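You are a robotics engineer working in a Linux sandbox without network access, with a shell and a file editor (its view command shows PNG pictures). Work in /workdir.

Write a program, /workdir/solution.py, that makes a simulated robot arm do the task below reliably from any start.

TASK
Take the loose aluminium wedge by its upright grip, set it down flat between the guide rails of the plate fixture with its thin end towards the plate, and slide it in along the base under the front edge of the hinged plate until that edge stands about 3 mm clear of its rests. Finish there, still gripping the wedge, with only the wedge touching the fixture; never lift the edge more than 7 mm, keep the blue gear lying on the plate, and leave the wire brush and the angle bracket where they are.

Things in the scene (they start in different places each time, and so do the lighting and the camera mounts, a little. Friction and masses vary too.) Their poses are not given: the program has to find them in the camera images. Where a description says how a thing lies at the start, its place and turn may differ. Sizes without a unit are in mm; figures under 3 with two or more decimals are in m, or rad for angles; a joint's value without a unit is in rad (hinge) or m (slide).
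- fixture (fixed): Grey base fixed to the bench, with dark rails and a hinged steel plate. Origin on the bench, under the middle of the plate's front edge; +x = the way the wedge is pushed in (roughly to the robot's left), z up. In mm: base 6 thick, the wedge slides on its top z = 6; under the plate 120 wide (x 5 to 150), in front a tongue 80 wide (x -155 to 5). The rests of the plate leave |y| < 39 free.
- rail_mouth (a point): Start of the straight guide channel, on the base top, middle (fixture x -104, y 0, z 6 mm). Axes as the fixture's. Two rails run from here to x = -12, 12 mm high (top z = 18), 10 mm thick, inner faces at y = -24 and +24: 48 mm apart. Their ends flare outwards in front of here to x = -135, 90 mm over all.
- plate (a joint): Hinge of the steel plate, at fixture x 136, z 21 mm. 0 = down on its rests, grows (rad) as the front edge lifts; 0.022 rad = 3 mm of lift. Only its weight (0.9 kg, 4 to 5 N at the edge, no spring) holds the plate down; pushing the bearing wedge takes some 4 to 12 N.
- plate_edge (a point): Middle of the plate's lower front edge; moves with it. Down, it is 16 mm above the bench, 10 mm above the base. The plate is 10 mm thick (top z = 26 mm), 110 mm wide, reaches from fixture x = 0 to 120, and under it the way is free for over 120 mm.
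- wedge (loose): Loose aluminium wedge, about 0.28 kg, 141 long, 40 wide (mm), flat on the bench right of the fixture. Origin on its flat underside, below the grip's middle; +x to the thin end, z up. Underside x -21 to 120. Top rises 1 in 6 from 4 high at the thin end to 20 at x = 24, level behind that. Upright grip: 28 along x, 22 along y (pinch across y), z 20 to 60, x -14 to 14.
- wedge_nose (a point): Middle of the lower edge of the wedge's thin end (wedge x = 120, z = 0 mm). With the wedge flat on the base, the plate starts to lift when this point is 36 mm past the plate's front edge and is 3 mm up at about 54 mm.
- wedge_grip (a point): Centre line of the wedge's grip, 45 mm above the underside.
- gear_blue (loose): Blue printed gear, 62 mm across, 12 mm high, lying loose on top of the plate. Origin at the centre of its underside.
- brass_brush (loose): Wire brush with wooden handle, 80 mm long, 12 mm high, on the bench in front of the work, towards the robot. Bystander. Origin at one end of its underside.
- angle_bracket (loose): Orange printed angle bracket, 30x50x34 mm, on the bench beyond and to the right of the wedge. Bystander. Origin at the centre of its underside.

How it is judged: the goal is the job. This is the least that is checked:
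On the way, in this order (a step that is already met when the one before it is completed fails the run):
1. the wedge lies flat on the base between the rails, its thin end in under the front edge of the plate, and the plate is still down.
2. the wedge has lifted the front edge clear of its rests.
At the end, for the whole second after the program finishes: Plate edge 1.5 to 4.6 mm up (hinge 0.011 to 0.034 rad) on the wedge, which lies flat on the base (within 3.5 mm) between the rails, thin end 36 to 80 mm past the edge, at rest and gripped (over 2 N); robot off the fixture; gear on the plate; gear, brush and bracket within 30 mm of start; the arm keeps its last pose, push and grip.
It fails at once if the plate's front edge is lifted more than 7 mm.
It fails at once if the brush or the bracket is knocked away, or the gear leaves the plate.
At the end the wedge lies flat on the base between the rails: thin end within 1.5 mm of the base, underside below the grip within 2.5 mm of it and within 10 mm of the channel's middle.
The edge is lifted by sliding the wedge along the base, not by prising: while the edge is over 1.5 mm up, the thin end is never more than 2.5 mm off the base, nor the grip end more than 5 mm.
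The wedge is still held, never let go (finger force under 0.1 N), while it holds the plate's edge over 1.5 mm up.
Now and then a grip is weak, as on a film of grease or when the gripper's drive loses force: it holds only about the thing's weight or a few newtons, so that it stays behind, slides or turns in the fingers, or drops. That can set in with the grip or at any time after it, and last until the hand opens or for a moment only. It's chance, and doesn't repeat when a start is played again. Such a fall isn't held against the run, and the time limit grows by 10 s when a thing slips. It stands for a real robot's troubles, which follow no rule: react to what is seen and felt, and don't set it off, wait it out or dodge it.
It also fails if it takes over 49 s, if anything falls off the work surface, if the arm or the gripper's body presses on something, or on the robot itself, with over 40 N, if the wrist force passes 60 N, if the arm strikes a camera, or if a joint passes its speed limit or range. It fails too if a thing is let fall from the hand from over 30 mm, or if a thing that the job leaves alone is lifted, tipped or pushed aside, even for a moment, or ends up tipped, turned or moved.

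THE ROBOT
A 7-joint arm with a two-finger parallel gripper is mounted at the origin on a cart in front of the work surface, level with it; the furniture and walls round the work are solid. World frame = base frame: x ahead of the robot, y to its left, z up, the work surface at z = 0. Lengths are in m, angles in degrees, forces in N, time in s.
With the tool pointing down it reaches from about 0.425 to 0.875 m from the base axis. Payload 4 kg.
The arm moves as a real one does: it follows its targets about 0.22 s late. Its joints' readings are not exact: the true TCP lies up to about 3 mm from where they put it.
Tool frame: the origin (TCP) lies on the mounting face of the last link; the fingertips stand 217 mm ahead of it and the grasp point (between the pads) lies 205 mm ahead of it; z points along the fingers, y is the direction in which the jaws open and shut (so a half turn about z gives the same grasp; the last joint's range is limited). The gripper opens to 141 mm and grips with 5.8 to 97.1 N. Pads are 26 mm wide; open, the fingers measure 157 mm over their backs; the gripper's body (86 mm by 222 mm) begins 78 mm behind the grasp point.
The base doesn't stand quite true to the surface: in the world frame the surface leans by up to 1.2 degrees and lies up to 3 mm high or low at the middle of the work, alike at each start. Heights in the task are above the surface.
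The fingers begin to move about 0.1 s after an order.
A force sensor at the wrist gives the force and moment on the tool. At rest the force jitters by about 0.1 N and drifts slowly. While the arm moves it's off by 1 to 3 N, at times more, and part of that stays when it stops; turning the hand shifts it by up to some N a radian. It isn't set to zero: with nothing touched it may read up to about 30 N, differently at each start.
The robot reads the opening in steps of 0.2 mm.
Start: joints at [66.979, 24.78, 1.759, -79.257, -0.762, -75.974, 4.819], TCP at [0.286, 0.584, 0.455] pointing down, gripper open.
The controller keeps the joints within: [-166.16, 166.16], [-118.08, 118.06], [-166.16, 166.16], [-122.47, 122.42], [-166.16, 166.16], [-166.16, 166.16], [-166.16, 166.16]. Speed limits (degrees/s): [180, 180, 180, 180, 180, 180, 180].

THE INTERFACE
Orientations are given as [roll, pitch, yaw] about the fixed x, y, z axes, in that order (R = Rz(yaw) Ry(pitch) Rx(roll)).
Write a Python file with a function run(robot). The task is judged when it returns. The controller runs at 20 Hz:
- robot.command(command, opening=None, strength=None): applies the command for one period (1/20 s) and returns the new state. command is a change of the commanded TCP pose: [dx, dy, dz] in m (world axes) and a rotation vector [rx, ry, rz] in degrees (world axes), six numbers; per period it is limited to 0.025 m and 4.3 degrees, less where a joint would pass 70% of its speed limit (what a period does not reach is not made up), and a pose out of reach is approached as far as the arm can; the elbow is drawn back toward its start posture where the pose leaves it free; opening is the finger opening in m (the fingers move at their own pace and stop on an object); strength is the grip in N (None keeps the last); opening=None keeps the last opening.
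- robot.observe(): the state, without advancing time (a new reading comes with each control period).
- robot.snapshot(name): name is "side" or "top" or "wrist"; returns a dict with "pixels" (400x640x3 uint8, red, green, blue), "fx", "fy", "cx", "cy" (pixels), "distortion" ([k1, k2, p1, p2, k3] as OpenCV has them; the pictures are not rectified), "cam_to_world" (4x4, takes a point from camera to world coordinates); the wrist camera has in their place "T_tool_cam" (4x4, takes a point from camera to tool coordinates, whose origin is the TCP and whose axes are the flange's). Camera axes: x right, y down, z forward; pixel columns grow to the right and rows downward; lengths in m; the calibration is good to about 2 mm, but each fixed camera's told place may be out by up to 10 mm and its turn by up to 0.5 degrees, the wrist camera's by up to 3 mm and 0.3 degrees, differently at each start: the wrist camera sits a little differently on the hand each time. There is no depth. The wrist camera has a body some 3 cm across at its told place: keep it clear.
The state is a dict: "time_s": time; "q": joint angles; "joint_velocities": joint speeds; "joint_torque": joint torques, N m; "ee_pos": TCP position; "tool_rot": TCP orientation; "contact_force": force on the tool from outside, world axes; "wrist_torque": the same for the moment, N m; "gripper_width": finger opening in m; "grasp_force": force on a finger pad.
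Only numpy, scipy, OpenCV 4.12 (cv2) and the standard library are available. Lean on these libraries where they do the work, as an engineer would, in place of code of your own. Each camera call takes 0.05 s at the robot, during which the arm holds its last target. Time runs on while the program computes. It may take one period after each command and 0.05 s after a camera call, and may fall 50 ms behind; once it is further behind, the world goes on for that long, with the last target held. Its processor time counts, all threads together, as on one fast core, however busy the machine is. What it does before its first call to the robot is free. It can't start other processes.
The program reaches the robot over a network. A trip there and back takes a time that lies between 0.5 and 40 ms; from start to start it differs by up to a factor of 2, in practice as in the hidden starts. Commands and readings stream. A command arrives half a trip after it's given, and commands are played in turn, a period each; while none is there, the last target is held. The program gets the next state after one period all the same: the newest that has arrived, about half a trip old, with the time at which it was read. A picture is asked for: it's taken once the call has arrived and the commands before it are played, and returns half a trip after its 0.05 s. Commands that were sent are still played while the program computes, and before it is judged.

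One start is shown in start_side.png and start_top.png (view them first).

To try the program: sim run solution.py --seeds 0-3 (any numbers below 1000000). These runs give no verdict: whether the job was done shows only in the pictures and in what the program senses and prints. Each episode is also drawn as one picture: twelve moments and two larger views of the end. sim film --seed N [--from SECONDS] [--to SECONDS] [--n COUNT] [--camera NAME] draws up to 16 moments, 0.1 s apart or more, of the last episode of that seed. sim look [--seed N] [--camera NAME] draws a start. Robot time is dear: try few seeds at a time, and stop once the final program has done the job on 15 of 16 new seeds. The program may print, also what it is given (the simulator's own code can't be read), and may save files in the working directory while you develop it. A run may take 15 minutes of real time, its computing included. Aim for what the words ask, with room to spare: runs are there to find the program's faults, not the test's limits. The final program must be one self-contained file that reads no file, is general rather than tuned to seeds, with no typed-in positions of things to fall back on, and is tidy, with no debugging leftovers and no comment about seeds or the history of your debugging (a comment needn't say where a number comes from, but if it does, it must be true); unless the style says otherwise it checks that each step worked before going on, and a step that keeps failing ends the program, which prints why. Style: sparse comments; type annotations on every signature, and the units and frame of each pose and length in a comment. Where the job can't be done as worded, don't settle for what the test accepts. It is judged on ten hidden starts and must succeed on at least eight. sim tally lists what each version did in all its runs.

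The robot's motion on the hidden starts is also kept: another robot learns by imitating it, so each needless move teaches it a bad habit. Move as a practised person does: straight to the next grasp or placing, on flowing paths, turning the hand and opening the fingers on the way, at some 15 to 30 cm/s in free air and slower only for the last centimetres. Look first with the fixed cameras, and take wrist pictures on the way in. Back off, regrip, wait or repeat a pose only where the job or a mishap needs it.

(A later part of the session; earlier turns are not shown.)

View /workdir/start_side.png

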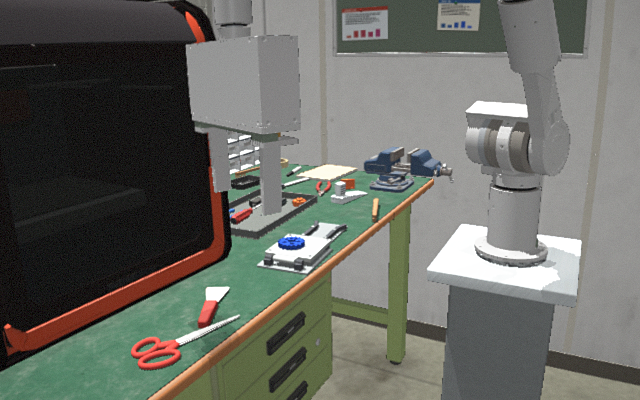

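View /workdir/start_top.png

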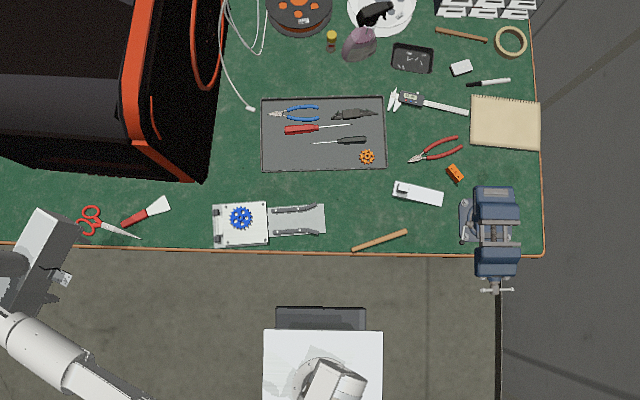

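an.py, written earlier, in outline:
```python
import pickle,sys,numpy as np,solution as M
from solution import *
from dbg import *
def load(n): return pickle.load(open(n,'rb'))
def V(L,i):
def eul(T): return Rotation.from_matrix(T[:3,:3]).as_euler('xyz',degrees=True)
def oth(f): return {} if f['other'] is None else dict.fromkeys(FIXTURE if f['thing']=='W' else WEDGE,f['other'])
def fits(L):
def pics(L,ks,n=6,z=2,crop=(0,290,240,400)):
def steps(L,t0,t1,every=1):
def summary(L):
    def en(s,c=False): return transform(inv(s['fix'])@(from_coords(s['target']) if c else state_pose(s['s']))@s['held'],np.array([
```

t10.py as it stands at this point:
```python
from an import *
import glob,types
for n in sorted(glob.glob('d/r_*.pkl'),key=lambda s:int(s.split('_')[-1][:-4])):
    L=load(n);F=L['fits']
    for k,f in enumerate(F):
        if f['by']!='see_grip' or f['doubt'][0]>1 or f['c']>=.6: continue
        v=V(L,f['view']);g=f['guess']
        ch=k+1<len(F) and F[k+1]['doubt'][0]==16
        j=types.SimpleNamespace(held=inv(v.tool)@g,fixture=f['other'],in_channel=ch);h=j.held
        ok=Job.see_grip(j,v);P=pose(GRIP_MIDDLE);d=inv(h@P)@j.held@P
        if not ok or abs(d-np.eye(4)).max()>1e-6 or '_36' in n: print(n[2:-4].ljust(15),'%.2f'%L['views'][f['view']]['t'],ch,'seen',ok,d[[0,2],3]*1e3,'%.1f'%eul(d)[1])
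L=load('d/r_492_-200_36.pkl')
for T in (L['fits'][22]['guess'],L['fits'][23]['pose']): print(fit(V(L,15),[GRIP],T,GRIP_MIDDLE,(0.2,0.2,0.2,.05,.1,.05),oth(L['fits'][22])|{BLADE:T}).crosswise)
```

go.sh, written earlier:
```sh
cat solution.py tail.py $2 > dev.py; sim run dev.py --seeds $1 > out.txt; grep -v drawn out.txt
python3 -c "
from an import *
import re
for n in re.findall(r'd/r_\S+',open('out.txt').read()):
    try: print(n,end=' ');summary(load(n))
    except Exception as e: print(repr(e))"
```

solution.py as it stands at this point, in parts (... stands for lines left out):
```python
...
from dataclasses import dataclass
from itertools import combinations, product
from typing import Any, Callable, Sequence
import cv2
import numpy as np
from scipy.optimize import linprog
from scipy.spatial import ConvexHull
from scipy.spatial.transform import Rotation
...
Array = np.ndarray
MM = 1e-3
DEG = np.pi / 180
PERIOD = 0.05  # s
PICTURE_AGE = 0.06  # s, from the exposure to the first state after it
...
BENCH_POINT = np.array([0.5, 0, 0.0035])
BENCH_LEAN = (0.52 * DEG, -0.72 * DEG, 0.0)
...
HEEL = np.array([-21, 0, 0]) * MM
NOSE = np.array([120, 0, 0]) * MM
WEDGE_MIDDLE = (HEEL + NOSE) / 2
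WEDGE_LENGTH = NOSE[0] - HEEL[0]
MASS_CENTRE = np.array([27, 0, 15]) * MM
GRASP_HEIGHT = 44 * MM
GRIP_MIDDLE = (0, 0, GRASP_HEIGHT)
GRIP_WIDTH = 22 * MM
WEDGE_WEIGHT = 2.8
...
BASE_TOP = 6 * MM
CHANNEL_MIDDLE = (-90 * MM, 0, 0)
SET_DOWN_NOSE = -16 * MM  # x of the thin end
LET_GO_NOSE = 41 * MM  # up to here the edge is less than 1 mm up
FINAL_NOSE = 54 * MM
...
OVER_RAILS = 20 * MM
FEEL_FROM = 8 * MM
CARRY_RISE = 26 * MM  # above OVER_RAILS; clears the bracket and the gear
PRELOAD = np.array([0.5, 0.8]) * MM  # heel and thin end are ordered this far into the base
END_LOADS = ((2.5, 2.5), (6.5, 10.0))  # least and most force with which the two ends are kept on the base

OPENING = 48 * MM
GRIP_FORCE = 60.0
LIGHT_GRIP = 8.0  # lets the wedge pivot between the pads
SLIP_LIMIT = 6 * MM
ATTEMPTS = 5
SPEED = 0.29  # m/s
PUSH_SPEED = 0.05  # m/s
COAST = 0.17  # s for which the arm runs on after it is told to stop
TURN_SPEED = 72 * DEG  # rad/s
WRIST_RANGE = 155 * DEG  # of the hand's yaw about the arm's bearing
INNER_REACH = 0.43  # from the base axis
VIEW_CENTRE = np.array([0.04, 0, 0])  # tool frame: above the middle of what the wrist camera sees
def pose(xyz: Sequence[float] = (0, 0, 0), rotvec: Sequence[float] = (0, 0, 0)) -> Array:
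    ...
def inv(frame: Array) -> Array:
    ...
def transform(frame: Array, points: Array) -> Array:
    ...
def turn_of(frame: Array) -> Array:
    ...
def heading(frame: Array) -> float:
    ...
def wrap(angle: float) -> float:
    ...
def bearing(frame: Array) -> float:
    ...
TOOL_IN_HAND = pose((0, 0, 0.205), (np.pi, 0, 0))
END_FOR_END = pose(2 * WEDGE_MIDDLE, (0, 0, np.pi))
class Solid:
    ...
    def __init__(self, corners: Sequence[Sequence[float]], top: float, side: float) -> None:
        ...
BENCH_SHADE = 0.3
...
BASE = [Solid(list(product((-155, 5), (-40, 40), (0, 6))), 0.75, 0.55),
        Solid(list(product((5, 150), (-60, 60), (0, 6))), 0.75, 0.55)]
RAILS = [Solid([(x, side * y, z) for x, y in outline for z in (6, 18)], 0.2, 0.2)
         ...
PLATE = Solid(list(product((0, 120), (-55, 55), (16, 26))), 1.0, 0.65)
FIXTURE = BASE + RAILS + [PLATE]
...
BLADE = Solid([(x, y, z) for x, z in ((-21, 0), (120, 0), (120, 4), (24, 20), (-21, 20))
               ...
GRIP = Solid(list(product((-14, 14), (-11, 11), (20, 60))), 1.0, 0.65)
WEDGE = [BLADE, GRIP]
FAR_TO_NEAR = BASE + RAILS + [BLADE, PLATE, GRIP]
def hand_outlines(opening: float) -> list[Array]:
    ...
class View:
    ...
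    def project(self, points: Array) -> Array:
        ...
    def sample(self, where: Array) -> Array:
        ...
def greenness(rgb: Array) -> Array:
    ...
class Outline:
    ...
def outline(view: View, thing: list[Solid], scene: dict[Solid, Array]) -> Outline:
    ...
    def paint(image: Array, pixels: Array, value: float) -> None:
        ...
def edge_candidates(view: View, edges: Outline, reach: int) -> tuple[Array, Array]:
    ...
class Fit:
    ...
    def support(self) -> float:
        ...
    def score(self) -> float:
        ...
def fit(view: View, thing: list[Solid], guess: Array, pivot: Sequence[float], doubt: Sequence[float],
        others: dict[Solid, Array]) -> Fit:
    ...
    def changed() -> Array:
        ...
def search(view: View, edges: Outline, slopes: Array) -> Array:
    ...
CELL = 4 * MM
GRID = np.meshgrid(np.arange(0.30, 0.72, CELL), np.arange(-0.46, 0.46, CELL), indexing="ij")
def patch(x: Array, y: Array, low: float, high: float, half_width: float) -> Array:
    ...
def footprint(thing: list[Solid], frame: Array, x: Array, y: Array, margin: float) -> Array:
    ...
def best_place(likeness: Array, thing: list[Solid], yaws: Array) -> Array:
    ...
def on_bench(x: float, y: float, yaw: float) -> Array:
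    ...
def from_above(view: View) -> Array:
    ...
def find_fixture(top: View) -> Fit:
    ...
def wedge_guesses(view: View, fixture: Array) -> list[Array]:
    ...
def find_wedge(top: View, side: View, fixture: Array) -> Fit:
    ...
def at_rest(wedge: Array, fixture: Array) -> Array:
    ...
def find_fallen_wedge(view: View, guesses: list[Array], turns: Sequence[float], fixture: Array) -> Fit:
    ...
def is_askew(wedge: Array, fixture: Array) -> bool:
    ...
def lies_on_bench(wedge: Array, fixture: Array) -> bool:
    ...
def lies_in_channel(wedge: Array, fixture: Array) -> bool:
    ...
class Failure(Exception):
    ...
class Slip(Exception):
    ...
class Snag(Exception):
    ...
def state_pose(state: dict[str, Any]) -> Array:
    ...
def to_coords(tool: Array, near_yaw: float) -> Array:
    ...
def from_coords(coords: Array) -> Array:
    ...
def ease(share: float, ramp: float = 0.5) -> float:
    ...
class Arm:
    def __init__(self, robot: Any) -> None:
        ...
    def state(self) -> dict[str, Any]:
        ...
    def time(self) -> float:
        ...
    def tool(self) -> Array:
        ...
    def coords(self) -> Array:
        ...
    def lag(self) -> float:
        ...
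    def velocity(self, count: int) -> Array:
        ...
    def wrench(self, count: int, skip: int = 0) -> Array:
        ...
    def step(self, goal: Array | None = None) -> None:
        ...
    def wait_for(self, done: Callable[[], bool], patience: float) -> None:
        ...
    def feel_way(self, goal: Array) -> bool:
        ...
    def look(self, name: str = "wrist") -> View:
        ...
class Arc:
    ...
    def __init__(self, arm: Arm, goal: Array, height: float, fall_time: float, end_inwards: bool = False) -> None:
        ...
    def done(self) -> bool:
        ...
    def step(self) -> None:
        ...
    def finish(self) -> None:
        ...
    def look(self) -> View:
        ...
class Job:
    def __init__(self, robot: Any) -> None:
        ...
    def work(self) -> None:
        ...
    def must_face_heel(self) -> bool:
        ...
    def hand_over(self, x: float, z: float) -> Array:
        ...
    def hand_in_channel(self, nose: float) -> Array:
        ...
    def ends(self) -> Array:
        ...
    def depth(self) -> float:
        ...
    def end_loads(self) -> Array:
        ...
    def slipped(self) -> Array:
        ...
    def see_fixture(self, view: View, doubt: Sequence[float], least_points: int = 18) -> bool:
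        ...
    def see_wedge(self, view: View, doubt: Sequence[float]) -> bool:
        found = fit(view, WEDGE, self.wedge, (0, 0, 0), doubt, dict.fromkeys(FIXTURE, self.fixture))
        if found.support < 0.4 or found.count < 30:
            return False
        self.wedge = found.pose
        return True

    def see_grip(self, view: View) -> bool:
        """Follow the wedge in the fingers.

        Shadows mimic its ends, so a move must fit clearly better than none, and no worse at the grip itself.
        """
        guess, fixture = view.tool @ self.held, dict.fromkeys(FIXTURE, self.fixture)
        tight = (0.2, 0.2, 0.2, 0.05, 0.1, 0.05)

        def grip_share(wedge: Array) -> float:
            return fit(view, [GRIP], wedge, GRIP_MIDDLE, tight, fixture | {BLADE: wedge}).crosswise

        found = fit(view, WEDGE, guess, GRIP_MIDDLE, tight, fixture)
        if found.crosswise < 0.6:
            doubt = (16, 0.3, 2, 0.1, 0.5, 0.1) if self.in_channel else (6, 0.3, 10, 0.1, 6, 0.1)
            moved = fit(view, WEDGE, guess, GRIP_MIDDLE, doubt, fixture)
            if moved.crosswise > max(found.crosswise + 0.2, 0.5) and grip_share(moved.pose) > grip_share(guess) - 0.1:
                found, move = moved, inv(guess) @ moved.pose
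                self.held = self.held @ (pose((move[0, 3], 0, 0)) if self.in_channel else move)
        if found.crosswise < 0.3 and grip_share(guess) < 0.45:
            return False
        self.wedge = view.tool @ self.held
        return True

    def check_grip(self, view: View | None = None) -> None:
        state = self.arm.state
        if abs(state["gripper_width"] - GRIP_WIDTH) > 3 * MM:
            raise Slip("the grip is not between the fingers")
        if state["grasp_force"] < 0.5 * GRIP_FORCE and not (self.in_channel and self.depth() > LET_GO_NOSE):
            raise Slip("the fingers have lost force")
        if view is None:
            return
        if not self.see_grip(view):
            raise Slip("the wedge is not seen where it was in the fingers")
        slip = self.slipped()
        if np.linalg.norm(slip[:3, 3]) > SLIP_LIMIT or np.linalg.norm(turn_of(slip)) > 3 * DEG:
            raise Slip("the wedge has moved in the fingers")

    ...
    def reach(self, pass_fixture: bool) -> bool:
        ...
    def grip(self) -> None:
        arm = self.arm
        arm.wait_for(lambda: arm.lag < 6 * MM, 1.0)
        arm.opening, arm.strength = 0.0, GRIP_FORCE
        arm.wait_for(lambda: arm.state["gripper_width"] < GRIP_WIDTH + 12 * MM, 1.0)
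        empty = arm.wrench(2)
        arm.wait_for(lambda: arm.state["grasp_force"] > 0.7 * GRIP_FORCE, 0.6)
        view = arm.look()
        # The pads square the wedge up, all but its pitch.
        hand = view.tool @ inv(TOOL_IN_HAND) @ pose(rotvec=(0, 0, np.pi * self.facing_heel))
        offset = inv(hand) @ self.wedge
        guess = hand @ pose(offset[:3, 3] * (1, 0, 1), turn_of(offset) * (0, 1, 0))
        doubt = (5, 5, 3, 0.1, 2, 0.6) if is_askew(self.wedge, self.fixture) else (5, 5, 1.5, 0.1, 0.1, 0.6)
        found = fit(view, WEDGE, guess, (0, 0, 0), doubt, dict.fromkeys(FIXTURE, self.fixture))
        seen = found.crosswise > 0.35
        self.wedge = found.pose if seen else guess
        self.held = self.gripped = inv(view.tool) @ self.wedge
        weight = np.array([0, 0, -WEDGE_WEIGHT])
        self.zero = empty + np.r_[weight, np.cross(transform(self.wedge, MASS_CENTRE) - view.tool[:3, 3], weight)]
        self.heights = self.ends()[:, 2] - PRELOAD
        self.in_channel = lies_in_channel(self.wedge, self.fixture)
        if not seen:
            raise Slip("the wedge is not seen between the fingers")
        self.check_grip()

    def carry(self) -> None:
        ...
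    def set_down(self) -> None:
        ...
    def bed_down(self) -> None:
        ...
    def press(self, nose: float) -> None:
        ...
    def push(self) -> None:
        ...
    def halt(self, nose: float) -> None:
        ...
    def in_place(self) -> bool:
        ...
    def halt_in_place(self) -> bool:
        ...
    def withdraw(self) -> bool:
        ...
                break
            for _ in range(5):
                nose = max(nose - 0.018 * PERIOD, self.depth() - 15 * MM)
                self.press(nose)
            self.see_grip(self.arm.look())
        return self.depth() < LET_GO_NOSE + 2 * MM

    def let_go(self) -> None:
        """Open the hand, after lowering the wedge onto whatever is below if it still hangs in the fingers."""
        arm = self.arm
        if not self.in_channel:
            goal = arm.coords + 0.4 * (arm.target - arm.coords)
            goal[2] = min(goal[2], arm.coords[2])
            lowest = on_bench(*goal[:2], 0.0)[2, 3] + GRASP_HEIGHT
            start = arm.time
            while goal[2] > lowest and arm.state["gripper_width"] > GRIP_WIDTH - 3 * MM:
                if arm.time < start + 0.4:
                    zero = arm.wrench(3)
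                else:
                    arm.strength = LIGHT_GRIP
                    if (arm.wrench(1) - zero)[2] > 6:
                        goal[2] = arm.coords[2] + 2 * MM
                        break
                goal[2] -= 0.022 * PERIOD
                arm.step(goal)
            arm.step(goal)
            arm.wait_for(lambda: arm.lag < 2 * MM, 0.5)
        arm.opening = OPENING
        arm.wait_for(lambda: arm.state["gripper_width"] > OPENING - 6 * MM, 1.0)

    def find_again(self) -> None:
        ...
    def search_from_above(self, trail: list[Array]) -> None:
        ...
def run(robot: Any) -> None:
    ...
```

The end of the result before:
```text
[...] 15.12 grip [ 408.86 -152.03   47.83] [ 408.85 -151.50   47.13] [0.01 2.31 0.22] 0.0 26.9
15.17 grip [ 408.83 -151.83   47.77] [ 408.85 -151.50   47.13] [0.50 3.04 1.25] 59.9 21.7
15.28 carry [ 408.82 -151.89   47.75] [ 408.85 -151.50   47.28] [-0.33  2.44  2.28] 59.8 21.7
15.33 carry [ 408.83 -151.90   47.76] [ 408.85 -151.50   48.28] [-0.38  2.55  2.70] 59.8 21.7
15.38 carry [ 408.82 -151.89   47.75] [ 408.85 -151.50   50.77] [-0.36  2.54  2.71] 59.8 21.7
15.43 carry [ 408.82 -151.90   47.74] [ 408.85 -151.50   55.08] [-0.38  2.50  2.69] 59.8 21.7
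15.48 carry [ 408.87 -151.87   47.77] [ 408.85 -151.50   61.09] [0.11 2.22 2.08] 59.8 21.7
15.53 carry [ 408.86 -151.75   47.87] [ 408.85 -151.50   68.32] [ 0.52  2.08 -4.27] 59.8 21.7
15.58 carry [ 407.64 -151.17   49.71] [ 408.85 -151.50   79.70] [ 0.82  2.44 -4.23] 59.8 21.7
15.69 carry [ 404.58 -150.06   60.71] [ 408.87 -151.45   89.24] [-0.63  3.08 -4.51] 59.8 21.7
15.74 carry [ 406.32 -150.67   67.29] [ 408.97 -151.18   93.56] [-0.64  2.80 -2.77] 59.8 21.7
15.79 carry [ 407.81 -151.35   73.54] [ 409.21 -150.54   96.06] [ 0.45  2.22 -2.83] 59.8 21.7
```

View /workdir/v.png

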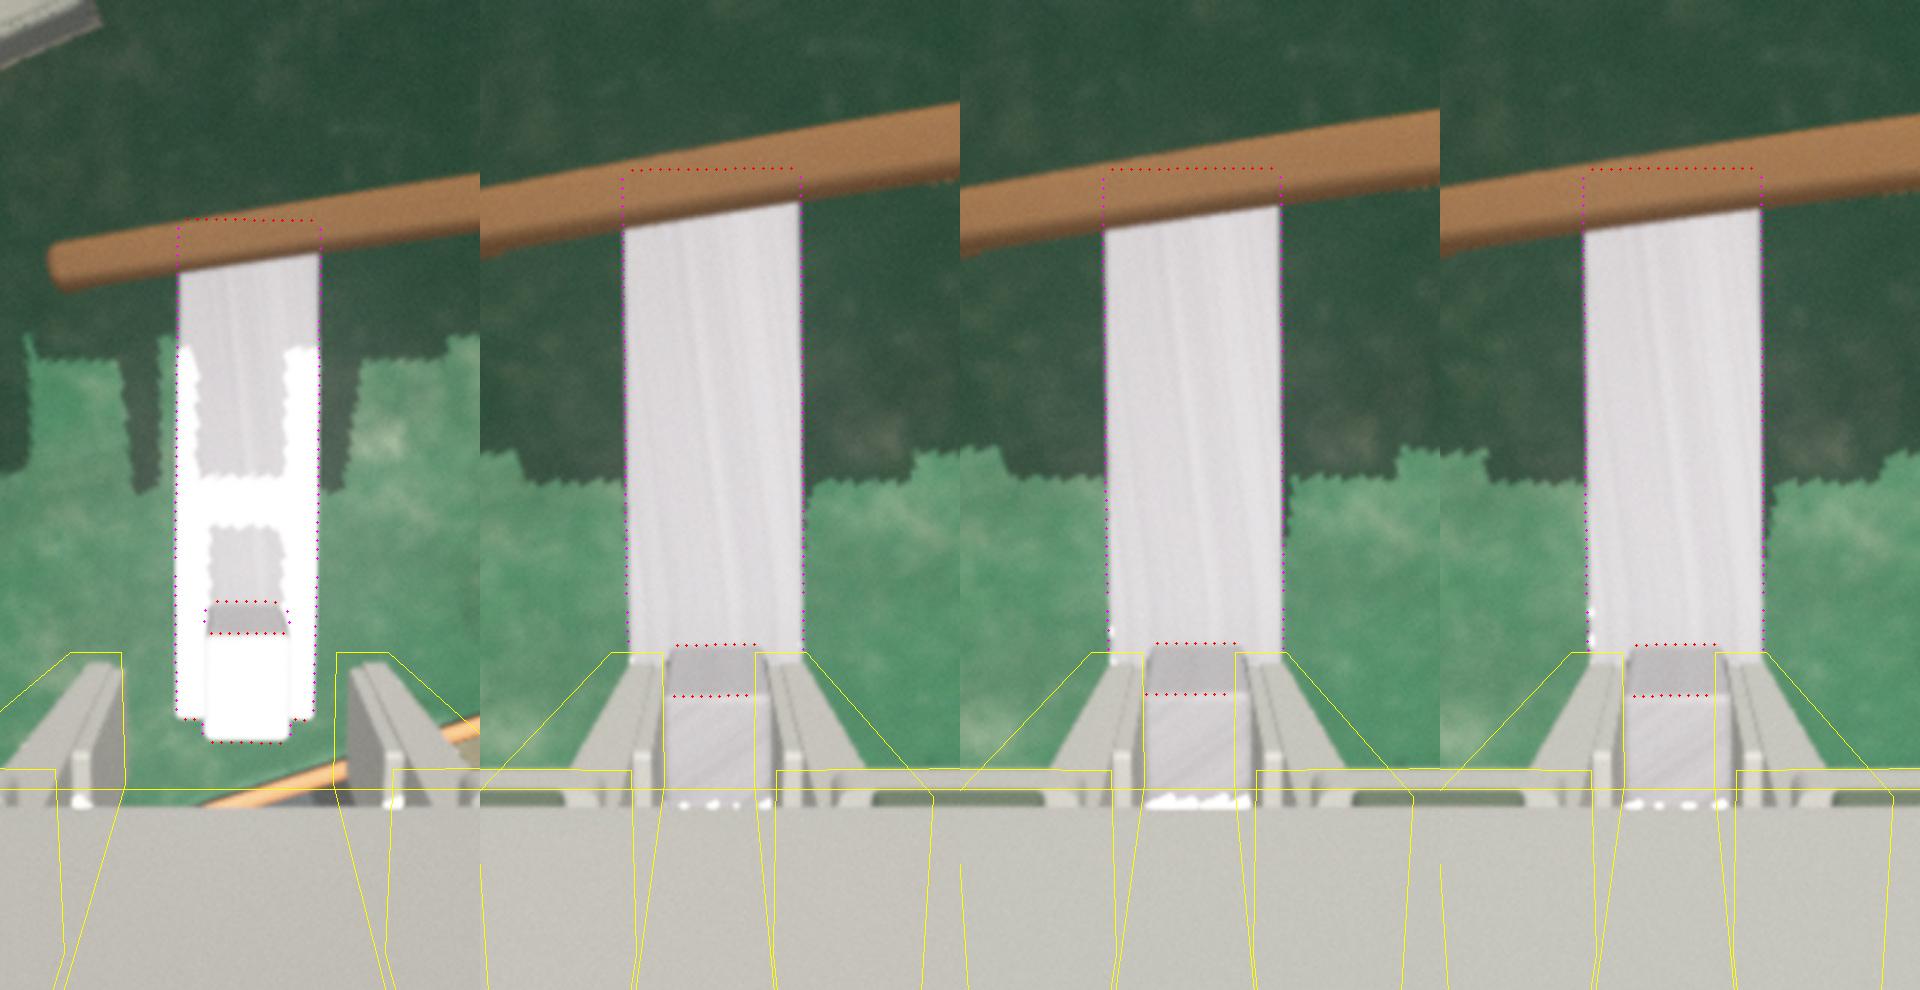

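```bash
cd /workdir && cat > t11.py <<'E'
from an import *
import glob
for n in sorted(glob.glob('d/r_*.pkl'),key=lambda s:int(s.split('_')[-1][:-4])):
    L=load(n);S=L['steps'];out=[]
    for f in L['fits']:
        if f['by']!='grip': continue
        v=V(L,f['view']);c=to_coords(v.tool,0)
        g=fit(v,[GRIP],f['pose'],GRIP_MIDDLE,(0.2,0.2,0.2,.05,.1,.05),oth(f)|{BLADE:f['pose']}).crosswise
        out.append('[h %.1f l %.2f c %.2f g %.2f]'%((c[2]-on_bench(*c[:2],0)[2,3])*1e3,f['l'],f['c'],g))
    for m,t in L['marks']:
        if m=='let_go':
            P=[s['s'] for s in S if t-.06<=s['s']['time_s']<=t+.45];z=np.array([p['contact_force'][2] for p in P]);c=to_coords(state_pose(P[0]),0)
            out.append('<h %.0f dF %.1f>'%((c[2]-on_bench(*c[:2],0)[2,3])*1e3,z.max()-z[0]))
    print(n[2:-4].ljust(15),*out)
E
python3 t11.py
```

```text
r_443_-286_3   
r_452_-285_4   
r_421_-97_5    
r_384_-204_6   
r_521_-283_7   
r_433_-117_8   
r_492_-297_9    <h 49 dF 0.0>
r_567_-347_10   <h 50 dF 0.0>
r_516_-187_11  
r_471_448_12   
r_442_-298_13  
r_406_-212_14  
r_418_-196_15   <h 92 dF 0.0> <h 66 dF 3.7>
r_511_-115_16   <h 95 dF 1.0>
r_432_-180_17   <h 42 dF 0.0> <h 92 dF 0.9>
r_408_-300_18  
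r_408_-300_19   <h 50 dF 0.1>
r_399_-159_20  
r_457_-269_21   <h 99 dF 0.0>
r_500_-309_22   <h 51 dF 1.2>
r_506_-294_23   [h 42.7 l 0.91 c 0.84 g 0.74] [h 48.0 l 0.53 c 0.64 g 0.97] <h 96 dF 1.7>
r_483_-282_24   [h 44.5 l 0.97 c 0.89 g 0.85] <h 98 dF 4.1>
r_431_-207_25   [h 45.9 l 0.92 c 0.92 g 0.91] [h 43.8 l 0.88 c 0.89 g 0.84] <h 94 dF 3.6>
r_483_-282_26   [h 44.5 l 0.97 c 0.90 g 0.86] [h 49.1 l 0.89 c 0.47 g 0.50] <h 98 dF 4.1>
r_534_-118_27   [h 46.0 l 0.88 c 0.69 g 0.46]
r_433_-228_28   [h 43.8 l 0.96 c 0.84 g 0.81]
r_472_-131_29   [h 48.1 l 0.91 c 0.94 g 0.92]
r_462_-224_30   [h 42.9 l 0.84 c 0.92 g 0.96]
r_492_-200_31   [h 43.8 l 0.91 c 0.88 g 0.68]
r_445_-223_32   [h 44.4 l 0.81 c 0.93 g 0.93]
r_500_-156_33   [h 45.8 l 0.96 c 0.87 g 0.87]
r_393_-249_34   [h 43.5 l 0.97 c 0.94 g 0.93]
r_389_-206_35   [h 44.5 l 0.96 c 0.90 g 0.91]
r_492_-200_36   [h 45.8 l 0.87 c 0.75 g 0.77] [h 51.6 l 0.80 c 0.52 g 0.99] <h 77 dF 0.1>
r_450_-224_37   [h 43.5 l 0.93 c 0.93 g 0.97]
r_528_-211_38   [h 44.7 l 0.90 c 0.87 g 0.93]
r_542_-337_39   [h 42.3 l 0.98 c 0.85 g 0.79]
r_501_-163_40   [h 46.6 l 0.84 c 0.33 g 0.66] [h 48.2 l 0.77 c 0.33 g 0.67] [h 46.8 l 0.81 c 0.36 g 0.65] <h 47 dF 34.4> <h 48 dF 43.0>
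```

```bash
cd /workdir && python3 - <<'E'
s=open('solution.py').read()
def rep(a,b):
    global s
    assert s.count(a)==1,a
    s=s.replace(a,b)
old=s[s.index('    def see_grip('):s.index('    def check_grip(')]
rep(old,'''    def grip_share(self, view: View, wedge: Array) -> float:
        """Share of the upright grip's cross edges that show with the wedge at the world pose `wedge`."""
        others = dict.fromkeys(FIXTURE, self.fixture) | {BLADE: wedge}
        return fit(view, [GRIP], wedge, GRIP_MIDDLE, NO_DOUBT, others).crosswise

    def shows_in_hand(self, view: View, found: Fit) -> bool:
        """The wedge's ends may be covered or lost in glare; its grip then has to do."""
        return found.crosswise > 0.35 or self.grip_share(view, found.pose) > 0.35

    def see_grip(self, view: View) -> bool:
        """Follow the wedge in the fingers.

        Shadows mimic its ends, so a move must fit clearly better than none, and no worse at the grip itself.
        """
        guess, fixture = view.tool @ self.held, dict.fromkeys(FIXTURE, self.fixture)
        found = fit(view, WEDGE, guess, GRIP_MIDDLE, NO_DOUBT, fixture)
        if found.crosswise < 0.6:
            doubt = (16, 0.3, 2, 0.1, 0.5, 0.1) if self.in_channel else (6, 0.3, 10, 0.1, 6, 0.1)
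            moved = fit(view, WEDGE, guess, GRIP_MIDDLE, doubt, fixture)
            if (moved.crosswise > max(found.crosswise + 0.2, 0.5)
                    and self.grip_share(view, moved.pose) > self.grip_share(view, guess) - 0.1):
                found, move = moved, inv(guess) @ moved.pose
                self.held = self.held @ (pose((move[0, 3], 0, 0)) if self.in_channel else move)
        if not self.shows_in_hand(view, found):
            return False
        self.wedge = view.tool @ self.held
        return True

''')
rep("seen = found.crosswise > 0.35\n","seen = self.shows_in_hand(view, found)\n")
rep("SLIP_LIMIT = 6 * MM\n","SLIP_LIMIT = 6 * MM\nNO_DOUBT = (0.2, 0.2, 0.2, 0.05, 0.1, 0.05)\n")
old=s[s.index("            lowest = on_bench("):s.index("            arm.wait_for(lambda: arm.lag < 2 * MM, 0.5)")]
rep(old,'''            lowest = on_bench(*goal[:2], 0.0)[2, 3] + GRASP_HEIGHT + 4 * MM
            zero, steady_at = arm.wrench(1), arm.time + 0.4
            while goal[2] > lowest and arm.state["gripper_width"] > GRIP_WIDTH - 3 * MM:
                if (arm.wrench(1) - zero)[2] > (6 if arm.strength == LIGHT_GRIP else 8):
                    goal[2] = arm.coords[2] + 2 * MM
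                    break
                if arm.time > steady_at and arm.strength != LIGHT_GRIP:
                    zero, arm.strength = arm.wrench(3), LIGHT_GRIP
                goal[2] -= 0.022 * PERIOD
                arm.step(goal)
            arm.strength = LIGHT_GRIP
            arm.step(goal)
''')
open('solution.py','w').write(s)
E
awk 'length>120' solution.py; sed -i 's/j=types.SimpleNamespace(held=inv(v.tool)@g,fixture=f\[.other.\],in_channel=ch);/j=Job.__new__(Job);j.held=inv(v.tool)@g;j.fixture=f["other"];j.in_channel=ch;/' t10.py; python3 t10.py; grep -n "def let_go" -A26 solution.py
```

```text
r_418_-196_15   5.39 False seen True [ 0.08 -0.32] 1.0
r_418_-196_15   5.80 False seen False [-0.00 -0.00] 0.0
r_418_-196_15   11.68 False seen True [0.50 0.02] 1.0
r_511_-115_16   6.13 False seen False [ 0.00 -0.00] 0.0
r_432_-180_17   8.93 False seen True [ -7.95 -36.91] -4.7
r_432_-180_17   16.52 True seen True [-1.51  0.00] 0.0
r_408_-300_18   5.94 False seen True [-0.57 -1.42] 2.5
r_408_-300_19   12.03 True seen True [-7.97 -0.00] 0.0
r_408_-300_19   13.04 True seen True [-2.47  0.00] 0.0
r_399_-159_20   6.92 False seen True [0.72 3.69] 2.0
r_399_-159_20   8.70 True seen True [-1.11  0.00] 0.0
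r_399_-159_20   9.07 True seen True [0.12 0.00] 0.0
r_399_-159_20   9.43 True seen True [1.75 0.00] 0.0
r_399_-159_20   12.18 True seen True [-0.80  0.00] 0.0
r_457_-269_21   8.41 False seen False [0.00 0.00] 0.0
r_500_-309_22   12.42 True seen True [-4.95  0.00] 0.0
r_500_-309_22   12.72 True seen True [-6.60  0.00] 0.0
r_431_-207_25   6.54 False seen True [-2.63 -8.64] 11.0
r_534_-118_27   6.55 False seen True [ 0.35 -0.51] 0.7
r_492_-200_36   6.80 False seen True [0.00 0.00] 0.0
r_492_-200_36   7.26 False seen True [-0.00  0.00] 0.0
r_492_-200_36   8.18 False seen True [0.00 0.00] 0.0
r_492_-200_36   8.63 False seen True [-0.00  0.00] 0.0
r_492_-200_36   15.11 True seen True [0.00 0.00] 0.0
r_492_-200_36   15.47 True seen True [0.00 0.00] 0.0
r_501_-163_40   16.06 False seen True [-0.87 -2.63] 1.0
0.7615349004988029
0.5211903439122806
934:    def let_go(self) -> None:
935-        """Open the hand, after lowering the wedge onto whatever is below if it still hangs in the fingers."""
936-        arm = self.arm
937-        if not self.in_channel:
938-            goal = arm.coords + 0.4 * (arm.target - arm.coords)
939-            goal[2] = min(goal[2], arm.coords[2])
940-            lowest = on_bench(*goal[:2], 0.0)[2, 3] + GRASP_HEIGHT + 4 * MM
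941-            zero, steady_at = arm.wrench(1), arm.time + 0.4
942-            while goal[2] > lowest and arm.state["gripper_width"] > GRIP_WIDTH - 3 * MM:
943-                if (arm.wrench(1) - zero)[2] > (6 if arm.strength == LIGHT_GRIP else 8):
944-                    goal[2] = arm.coords[2] + 2 * MM
945-                    break
946-                if arm.time > steady_at and arm.strength != LIGHT_GRIP:
947-                    zero, arm.strength = arm.wrench(3), LIGHT_GRIP
948-                goal[2] -= 0.022 * PERIOD
949-                arm.step(goal)
950-            arm.strength = LIGHT_GRIP
951-            arm.step(goal)
952-            arm.wait_for(lambda: arm.lag < 2 * MM, 0.5)
953-        arm.opening = OPENING
954-        arm.wait_for(lambda: arm.state["gripper_width"] > OPENING - 6 * MM, 1.0)
955-
956-    def find_again(self) -> None:
957-        """Find the wedge after a slip and bring the open fingers round its grip."""
958-        arm = self.arm
959-        below = arm.tool @ self.held
960-        found = find_fallen_wedge(arm.look(), [below, below @ END_FOR_END], (0,), self.fixture)
```

```bash
cd /workdir && bash go.sh 203 && echo '[{"phase":"carry","when":"dt>0.05","strength":5.8,"dur":0.25,"hide":false}]' > inj.json && bash go.sh 201 inject.py && echo '[{"phase":"carry","when":"dt>1.0","strength":5.8,"dur":0.25,"hide":false}]' > inj.json && bash go.sh 202 inject.py; sim tally | tail -3
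```

```text
seed 203: ran (14.83 s, 0.11 s of it while the program computed)
  peaks (forces smoothed over 0.04 s; joint_speed as a share of its limit): {'wrist_N': 10.7, 'joint_speed': 0.27}
  printed:
    Done: the thin end is 54.2 mm past the plate's edge.
    [('reach', 0.12), ('grip', 4.39), ('carry', 4.81), ('set_down', 7.86), ('bed_down', 9.27), ('push', 9.62)] end 13.53 backwards False
    d/r_501_-163_41.pkl
1 run
d/r_501_-163_41.pkl onset 37.0 entry|y| [0.10 0.36] touch [2.84 2.13] after: depth 54.2..54.3 y 0.3 dz [ 0.05 -1.00] minload [2.74 2.47] plate 3.0 stay 0.32 q4 -122.0 q7 77
seed 201: ran (16.77 s, 0.27 s of it while the program computed)
  peaks (forces smoothed over 0.04 s; joint_speed as a share of its limit): {'wrist_N': 27.5, 'joint_speed': 0.38}
  printed:
    INJECT {'phase': 'carry', 'when': 'dt>0.05', 'strength': 5.8, 'dur': 0.25, 'hide': False} 5.2583
    5.3 s: the fingers have lost force
    Done: the thin end is 54.0 mm past the plate's edge.
    [('reach', 0.12), ('grip', 4.74), ('carry', 5.16), ('let_go', 5.31), ('find_again', 5.66), ('grip', 6.28), ('carry', 6.7), ('set_down', 9.25), ('bed_down', 10.66), ('push', 11.01)] end 15.46 backwards False
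    d/r_528_-211_42.pkl
1 run
d/r_528_-211_42.pkl onset 36.7 entry|y| [0.07 0.53] touch [3.25 2.59] after: depth 54.0..54.1 y 0.6 dz [-0.05 -1.05] minload [14.58  8.93] plate 3.0 stay 0.60 q4 -111.9 q7 151
seed 202: ran (19.79 s, 0.23 s of it while the program computed)
  peaks (forces smoothed over 0.04 s; joint_speed as a share of its limit): {'wrist_N': 22.92, 'joint_speed': 0.31}
  printed:
    INJECT {'phase': 'carry', 'when': 'dt>1.0', 'strength': 5.8, 'dur': 0.25, 'hide': False} 6.1167
    6.2 s: the fingers have lost force
    Done: the thin end is 53.9 mm past the plate's edge.
    [('reach', 0.12), ('grip', 4.67), ('carry', 5.09), ('let_go', 6.17), ('find_again', 8.87), ('grip', 10.16), ('carry', 10.57), ('set_down', 12.69), ('bed_down', 14.21), ('push', 14.21)] end 18.49 backwards False
    d/r_450_-224_43.pkl
1 run
d/r_450_-224_43.pkl onset 35.8 entry|y| [0.03 0.34] touch [1.98 1.98] after: depth 53.8..53.9 y 1.2 dz [ 0.00 -0.66] minload [16.89  6.33] plate 3.1 stay 0.82 q4 -120.5 q7 113
version 15, dev.py: 1 runs, on seeds 203; peak wrist force 11 N, highest fall 0 mm, largest shift of a thing to be left alone 2 mm
version 16, dev.py: 2 runs, on seeds 201-202; peak wrist force 28 N, highest fall 0 mm, largest shift of a thing to be left alone 2 mm
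The program as it stands hasn't run.
```

```bash
cd /workdir && sim run solution.py --seeds 300-307
```

```text
seed 300: ran (13.79 s, 0.11 s of it while the program computed)
  peaks (forces smoothed over 0.04 s; joint_speed as a share of its limit): {'wrist_N': 15.88, 'joint_speed': 0.29}
  printed:
    Done: the thin end is 55.3 mm past the plate's edge.
seed 301: ran (15.16 s, 0.11 s of it while the program computed)
  peaks (forces smoothed over 0.04 s; joint_speed as a share of its limit): {'wrist_N': 13.88, 'joint_speed': 0.39}
  printed:
    Done: the thin end is 54.2 mm past the plate's edge.
seed 302: ran (14.19 s, 0.11 s of it while the program computed)
  peaks (forces smoothed over 0.04 s; joint_speed as a share of its limit): {'wrist_N': 23.7, 'joint_speed': 0.32}
  printed:
    Done: the thin end is 53.8 mm past the plate's edge.
seed 303: ran (13.56 s, 0.11 s of it while the program computed)
  peaks (forces smoothed over 0.04 s; joint_speed as a share of its limit): {'wrist_N': 14.38, 'joint_speed': 0.23}
  printed:
    Done: the thin end is 53.8 mm past the plate's edge.
seed 304: ran (14.3 s, 0.08 s of it while the program computed)
  peaks (forces smoothed over 0.04 s; joint_speed as a share of its limit): {'wrist_N': 14.59, 'joint_speed': 0.25}
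  printed:
    Done: the thin end is 53.7 mm past the plate's edge.
seed 305: ran (13.72 s, 0.1 s of it while the program computed)
  peaks (forces smoothed over 0.04 s; joint_speed as a share of its limit): {'wrist_N': 10.96, 'joint_speed': 0.47}
  printed:
    Done: the thin end is 53.8 mm past the plate's edge.
seed 306: ran (13.25 s, 0.11 s of it while the program computed)
  peaks (forces smoothed over 0.04 s; joint_speed as a share of its limit): {'wrist_N': 17.57, 'joint_speed': 0.33}
  printed:
    Done: the thin end is 53.4 mm past the plate's edge.
seed 307: ran (13.34 s, 0.11 s of it while the program computed)
  peaks (forces smoothed over 0.04 s; joint_speed as a share of its limit): {'wrist_N': 14.62, 'joint_speed': 0.42}
  printed:
    Done: the thin end is 53.7 mm past the plate's edge.
seed 300 drawn, picture: /workdir/pics/film_62_300.png
seed 301 drawn, picture: /workdir/pics/film_62_301.png
seed 302 drawn, picture: /workdir/pics/film_62_302.png
seed 303 drawn, picture: /workdir/pics/film_62_303.png
seed 304 drawn, picture: /workdir/pics/film_62_304.png
seed 305 drawn, picture: /workdir/pics/film_62_305.png
seed 306 drawn, picture: /workdir/pics/film_62_306.png
seed 307 drawn, picture: /workdir/pics/film_62_307.png
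8 run
```

```bash
cd /workdir && sim run solution.py --seeds 308-315; sim tally | tail -2
```

View /workdir/pics/film_62_300.png

```text
seed 308: ran (14.67 s, 0.1 s of it while the program computed)
  peaks (forces smoothed over 0.04 s; joint_speed as a share of its limit): {'wrist_N': 15.22, 'joint_speed': 0.55}
  printed:
    Done: the thin end is 54.3 mm past the plate's edge.
seed 309: ran (13.75 s, 0.11 s of it while the program computed)
  peaks (forces smoothed over 0.04 s; joint_speed as a share of its limit): {'wrist_N': 18.52, 'joint_speed': 0.6}
  printed:
    Done: the thin end is 53.9 mm past the plate's edge.
seed 310: ran (14.16 s, 0.11 s of it while the program computed)
  peaks (forces smoothed over 0.04 s; joint_speed as a share of its limit): {'wrist_N': 22.44, 'joint_speed': 0.32}
  printed:
    Done: the thin end is 53.5 mm past the plate's edge.
seed 311: ran (14.37 s, 0.11 s of it while the program computed)
  peaks (forces smoothed over 0.04 s; joint_speed as a share of its limit): {'wrist_N': 18.83, 'joint_speed': 0.35}
  printed:
    Done: the thin end is 53.9 mm past the plate's edge.
seed 312: ran (13.47 s, 0.1 s of it while the program computed)
  peaks (forces smoothed over 0.04 s; joint_speed as a share of its limit): {'wrist_N': 14.44, 'joint_speed': 0.39}
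  printed:
    Done: the thin end is 53.5 mm past the plate's edge.
seed 313: ran (15.04 s, 0.28 s of it while the program computed)
  peaks (forces smoothed over 0.04 s; joint_speed as a share of its limit): {'wrist_N': 20.44, 'joint_speed': 0.31}
  printed:
    5.0 s: the fingers have lost force
    Done: the thin end is 54.4 mm past the plate's edge.
seed 314: ran (14.18 s, 0.12 s of it while the program computed)
  peaks (forces smoothed over 0.04 s; joint_speed as a share of its limit): {'wrist_N': 18.16, 'joint_speed': 0.52}
  printed:
    Done: the thin end is 54.2 mm past the plate's edge.
seed 315: ran (13.62 s, 0.12 s of it while the program computed)
  peaks (forces smoothed over 0.04 s; joint_speed as a share of its limit): {'wrist_N': 11.56, 'joint_speed': 0.33}
  printed:
    Done: the thin end is 52.2 mm past the plate's edge.
seed 308 drawn, picture: /workdir/pics/film_70_308.png
seed 309 drawn, picture: /workdir/pics/film_70_309.png
seed 310 drawn, picture: /workdir/pics/film_70_310.png
seed 311 drawn, picture: /workdir/pics/film_70_311.png
seed 312 drawn, picture: /workdir/pics/film_70_312.png
seed 313 drawn, picture: /workdir/pics/film_70_313.png
seed 314 drawn, picture: /workdir/pics/film_70_314.png
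seed 315 drawn, picture: /workdir/pics/film_70_315.png
8 run
version 16, dev.py: 2 runs, on seeds 201-202; peak wrist force 28 N, highest fall 0 mm, largest shift of a thing to be left alone 2 mm
version 17, solution.py as it stands: 16 runs, on seeds 300-315; peak wrist force 24 N, highest fall 0 mm, largest shift of a thing to be left alone 4 mm
```

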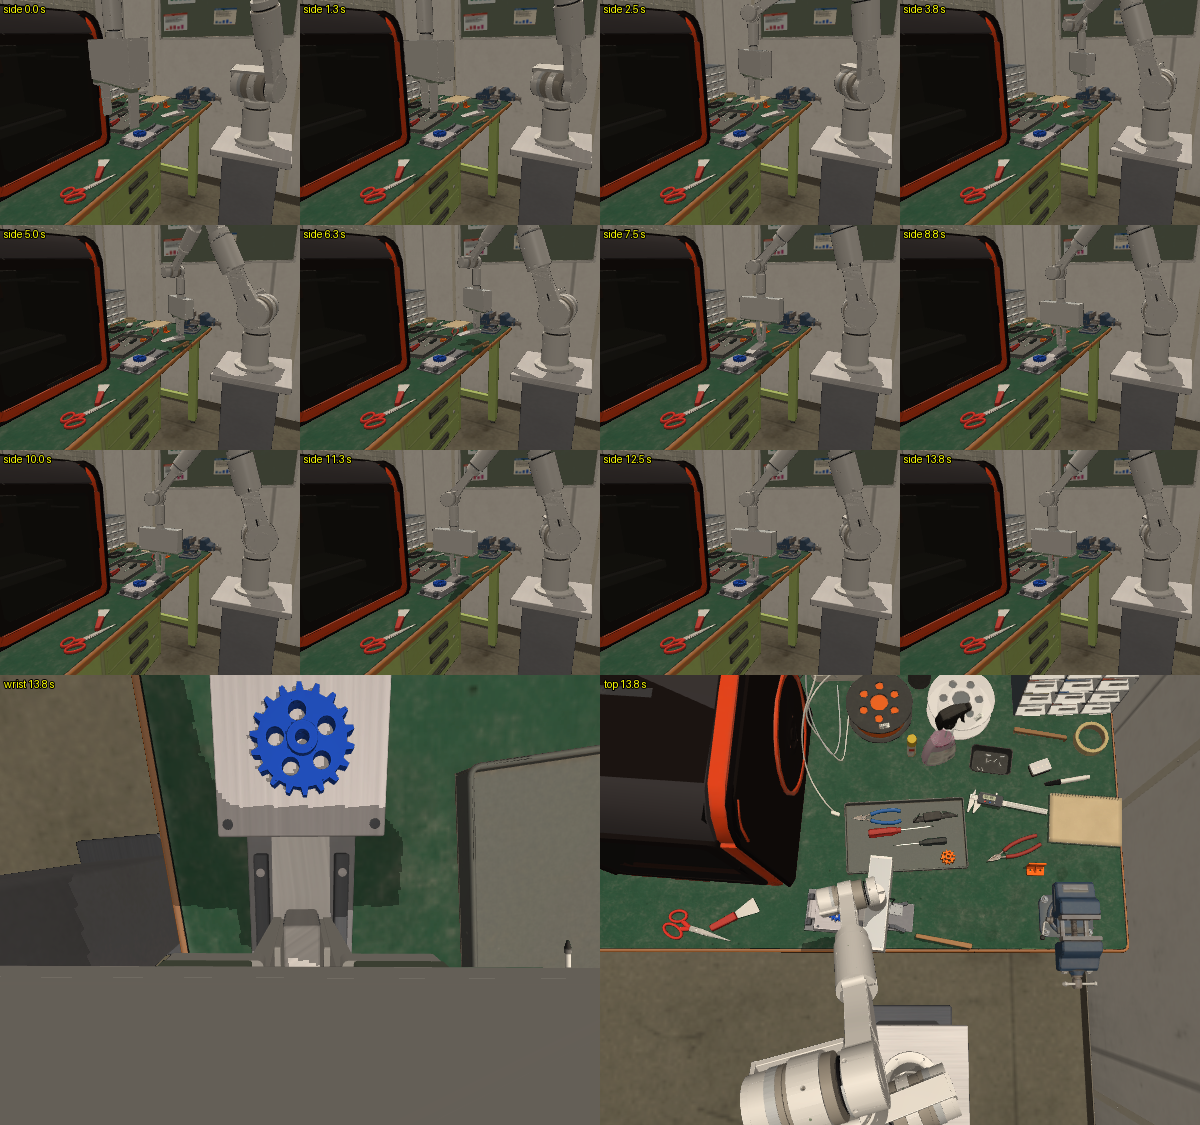

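```bash
cd /workdir && sim tally --help; sim film --help; python3 -c "
import cv2,glob,numpy as np
F=sorted(glob.glob('pics/film_62_3*.png')+glob.glob('pics/film_70_3*.png'))
I=[]
for f in F:
    i=cv2.imread(f)[675:1000,100:500].copy();cv2.putText(i,f[-7:-4],(5,25),0,.8,(0,255,255),2);I.append(i)
cv2.imwrite('v.png',np.vstack([np.hstack(I[k:k+4]) for k in range(0,16,4)]))"
```

View /workdir/v.png

```text
usage: sim tally [-h] [program]

positional arguments:
  program

options:
  -h, --help  show this help message and exit
usage: sim film [-h] [--seed SEED] [--from START] [--to STOP] [--n N]
                [--camera CAMERA]

options:
  -h, --help       show this help message and exit
  --seed SEED
  --from START
  --to STOP
  --n N
  --camera CAMERA
```

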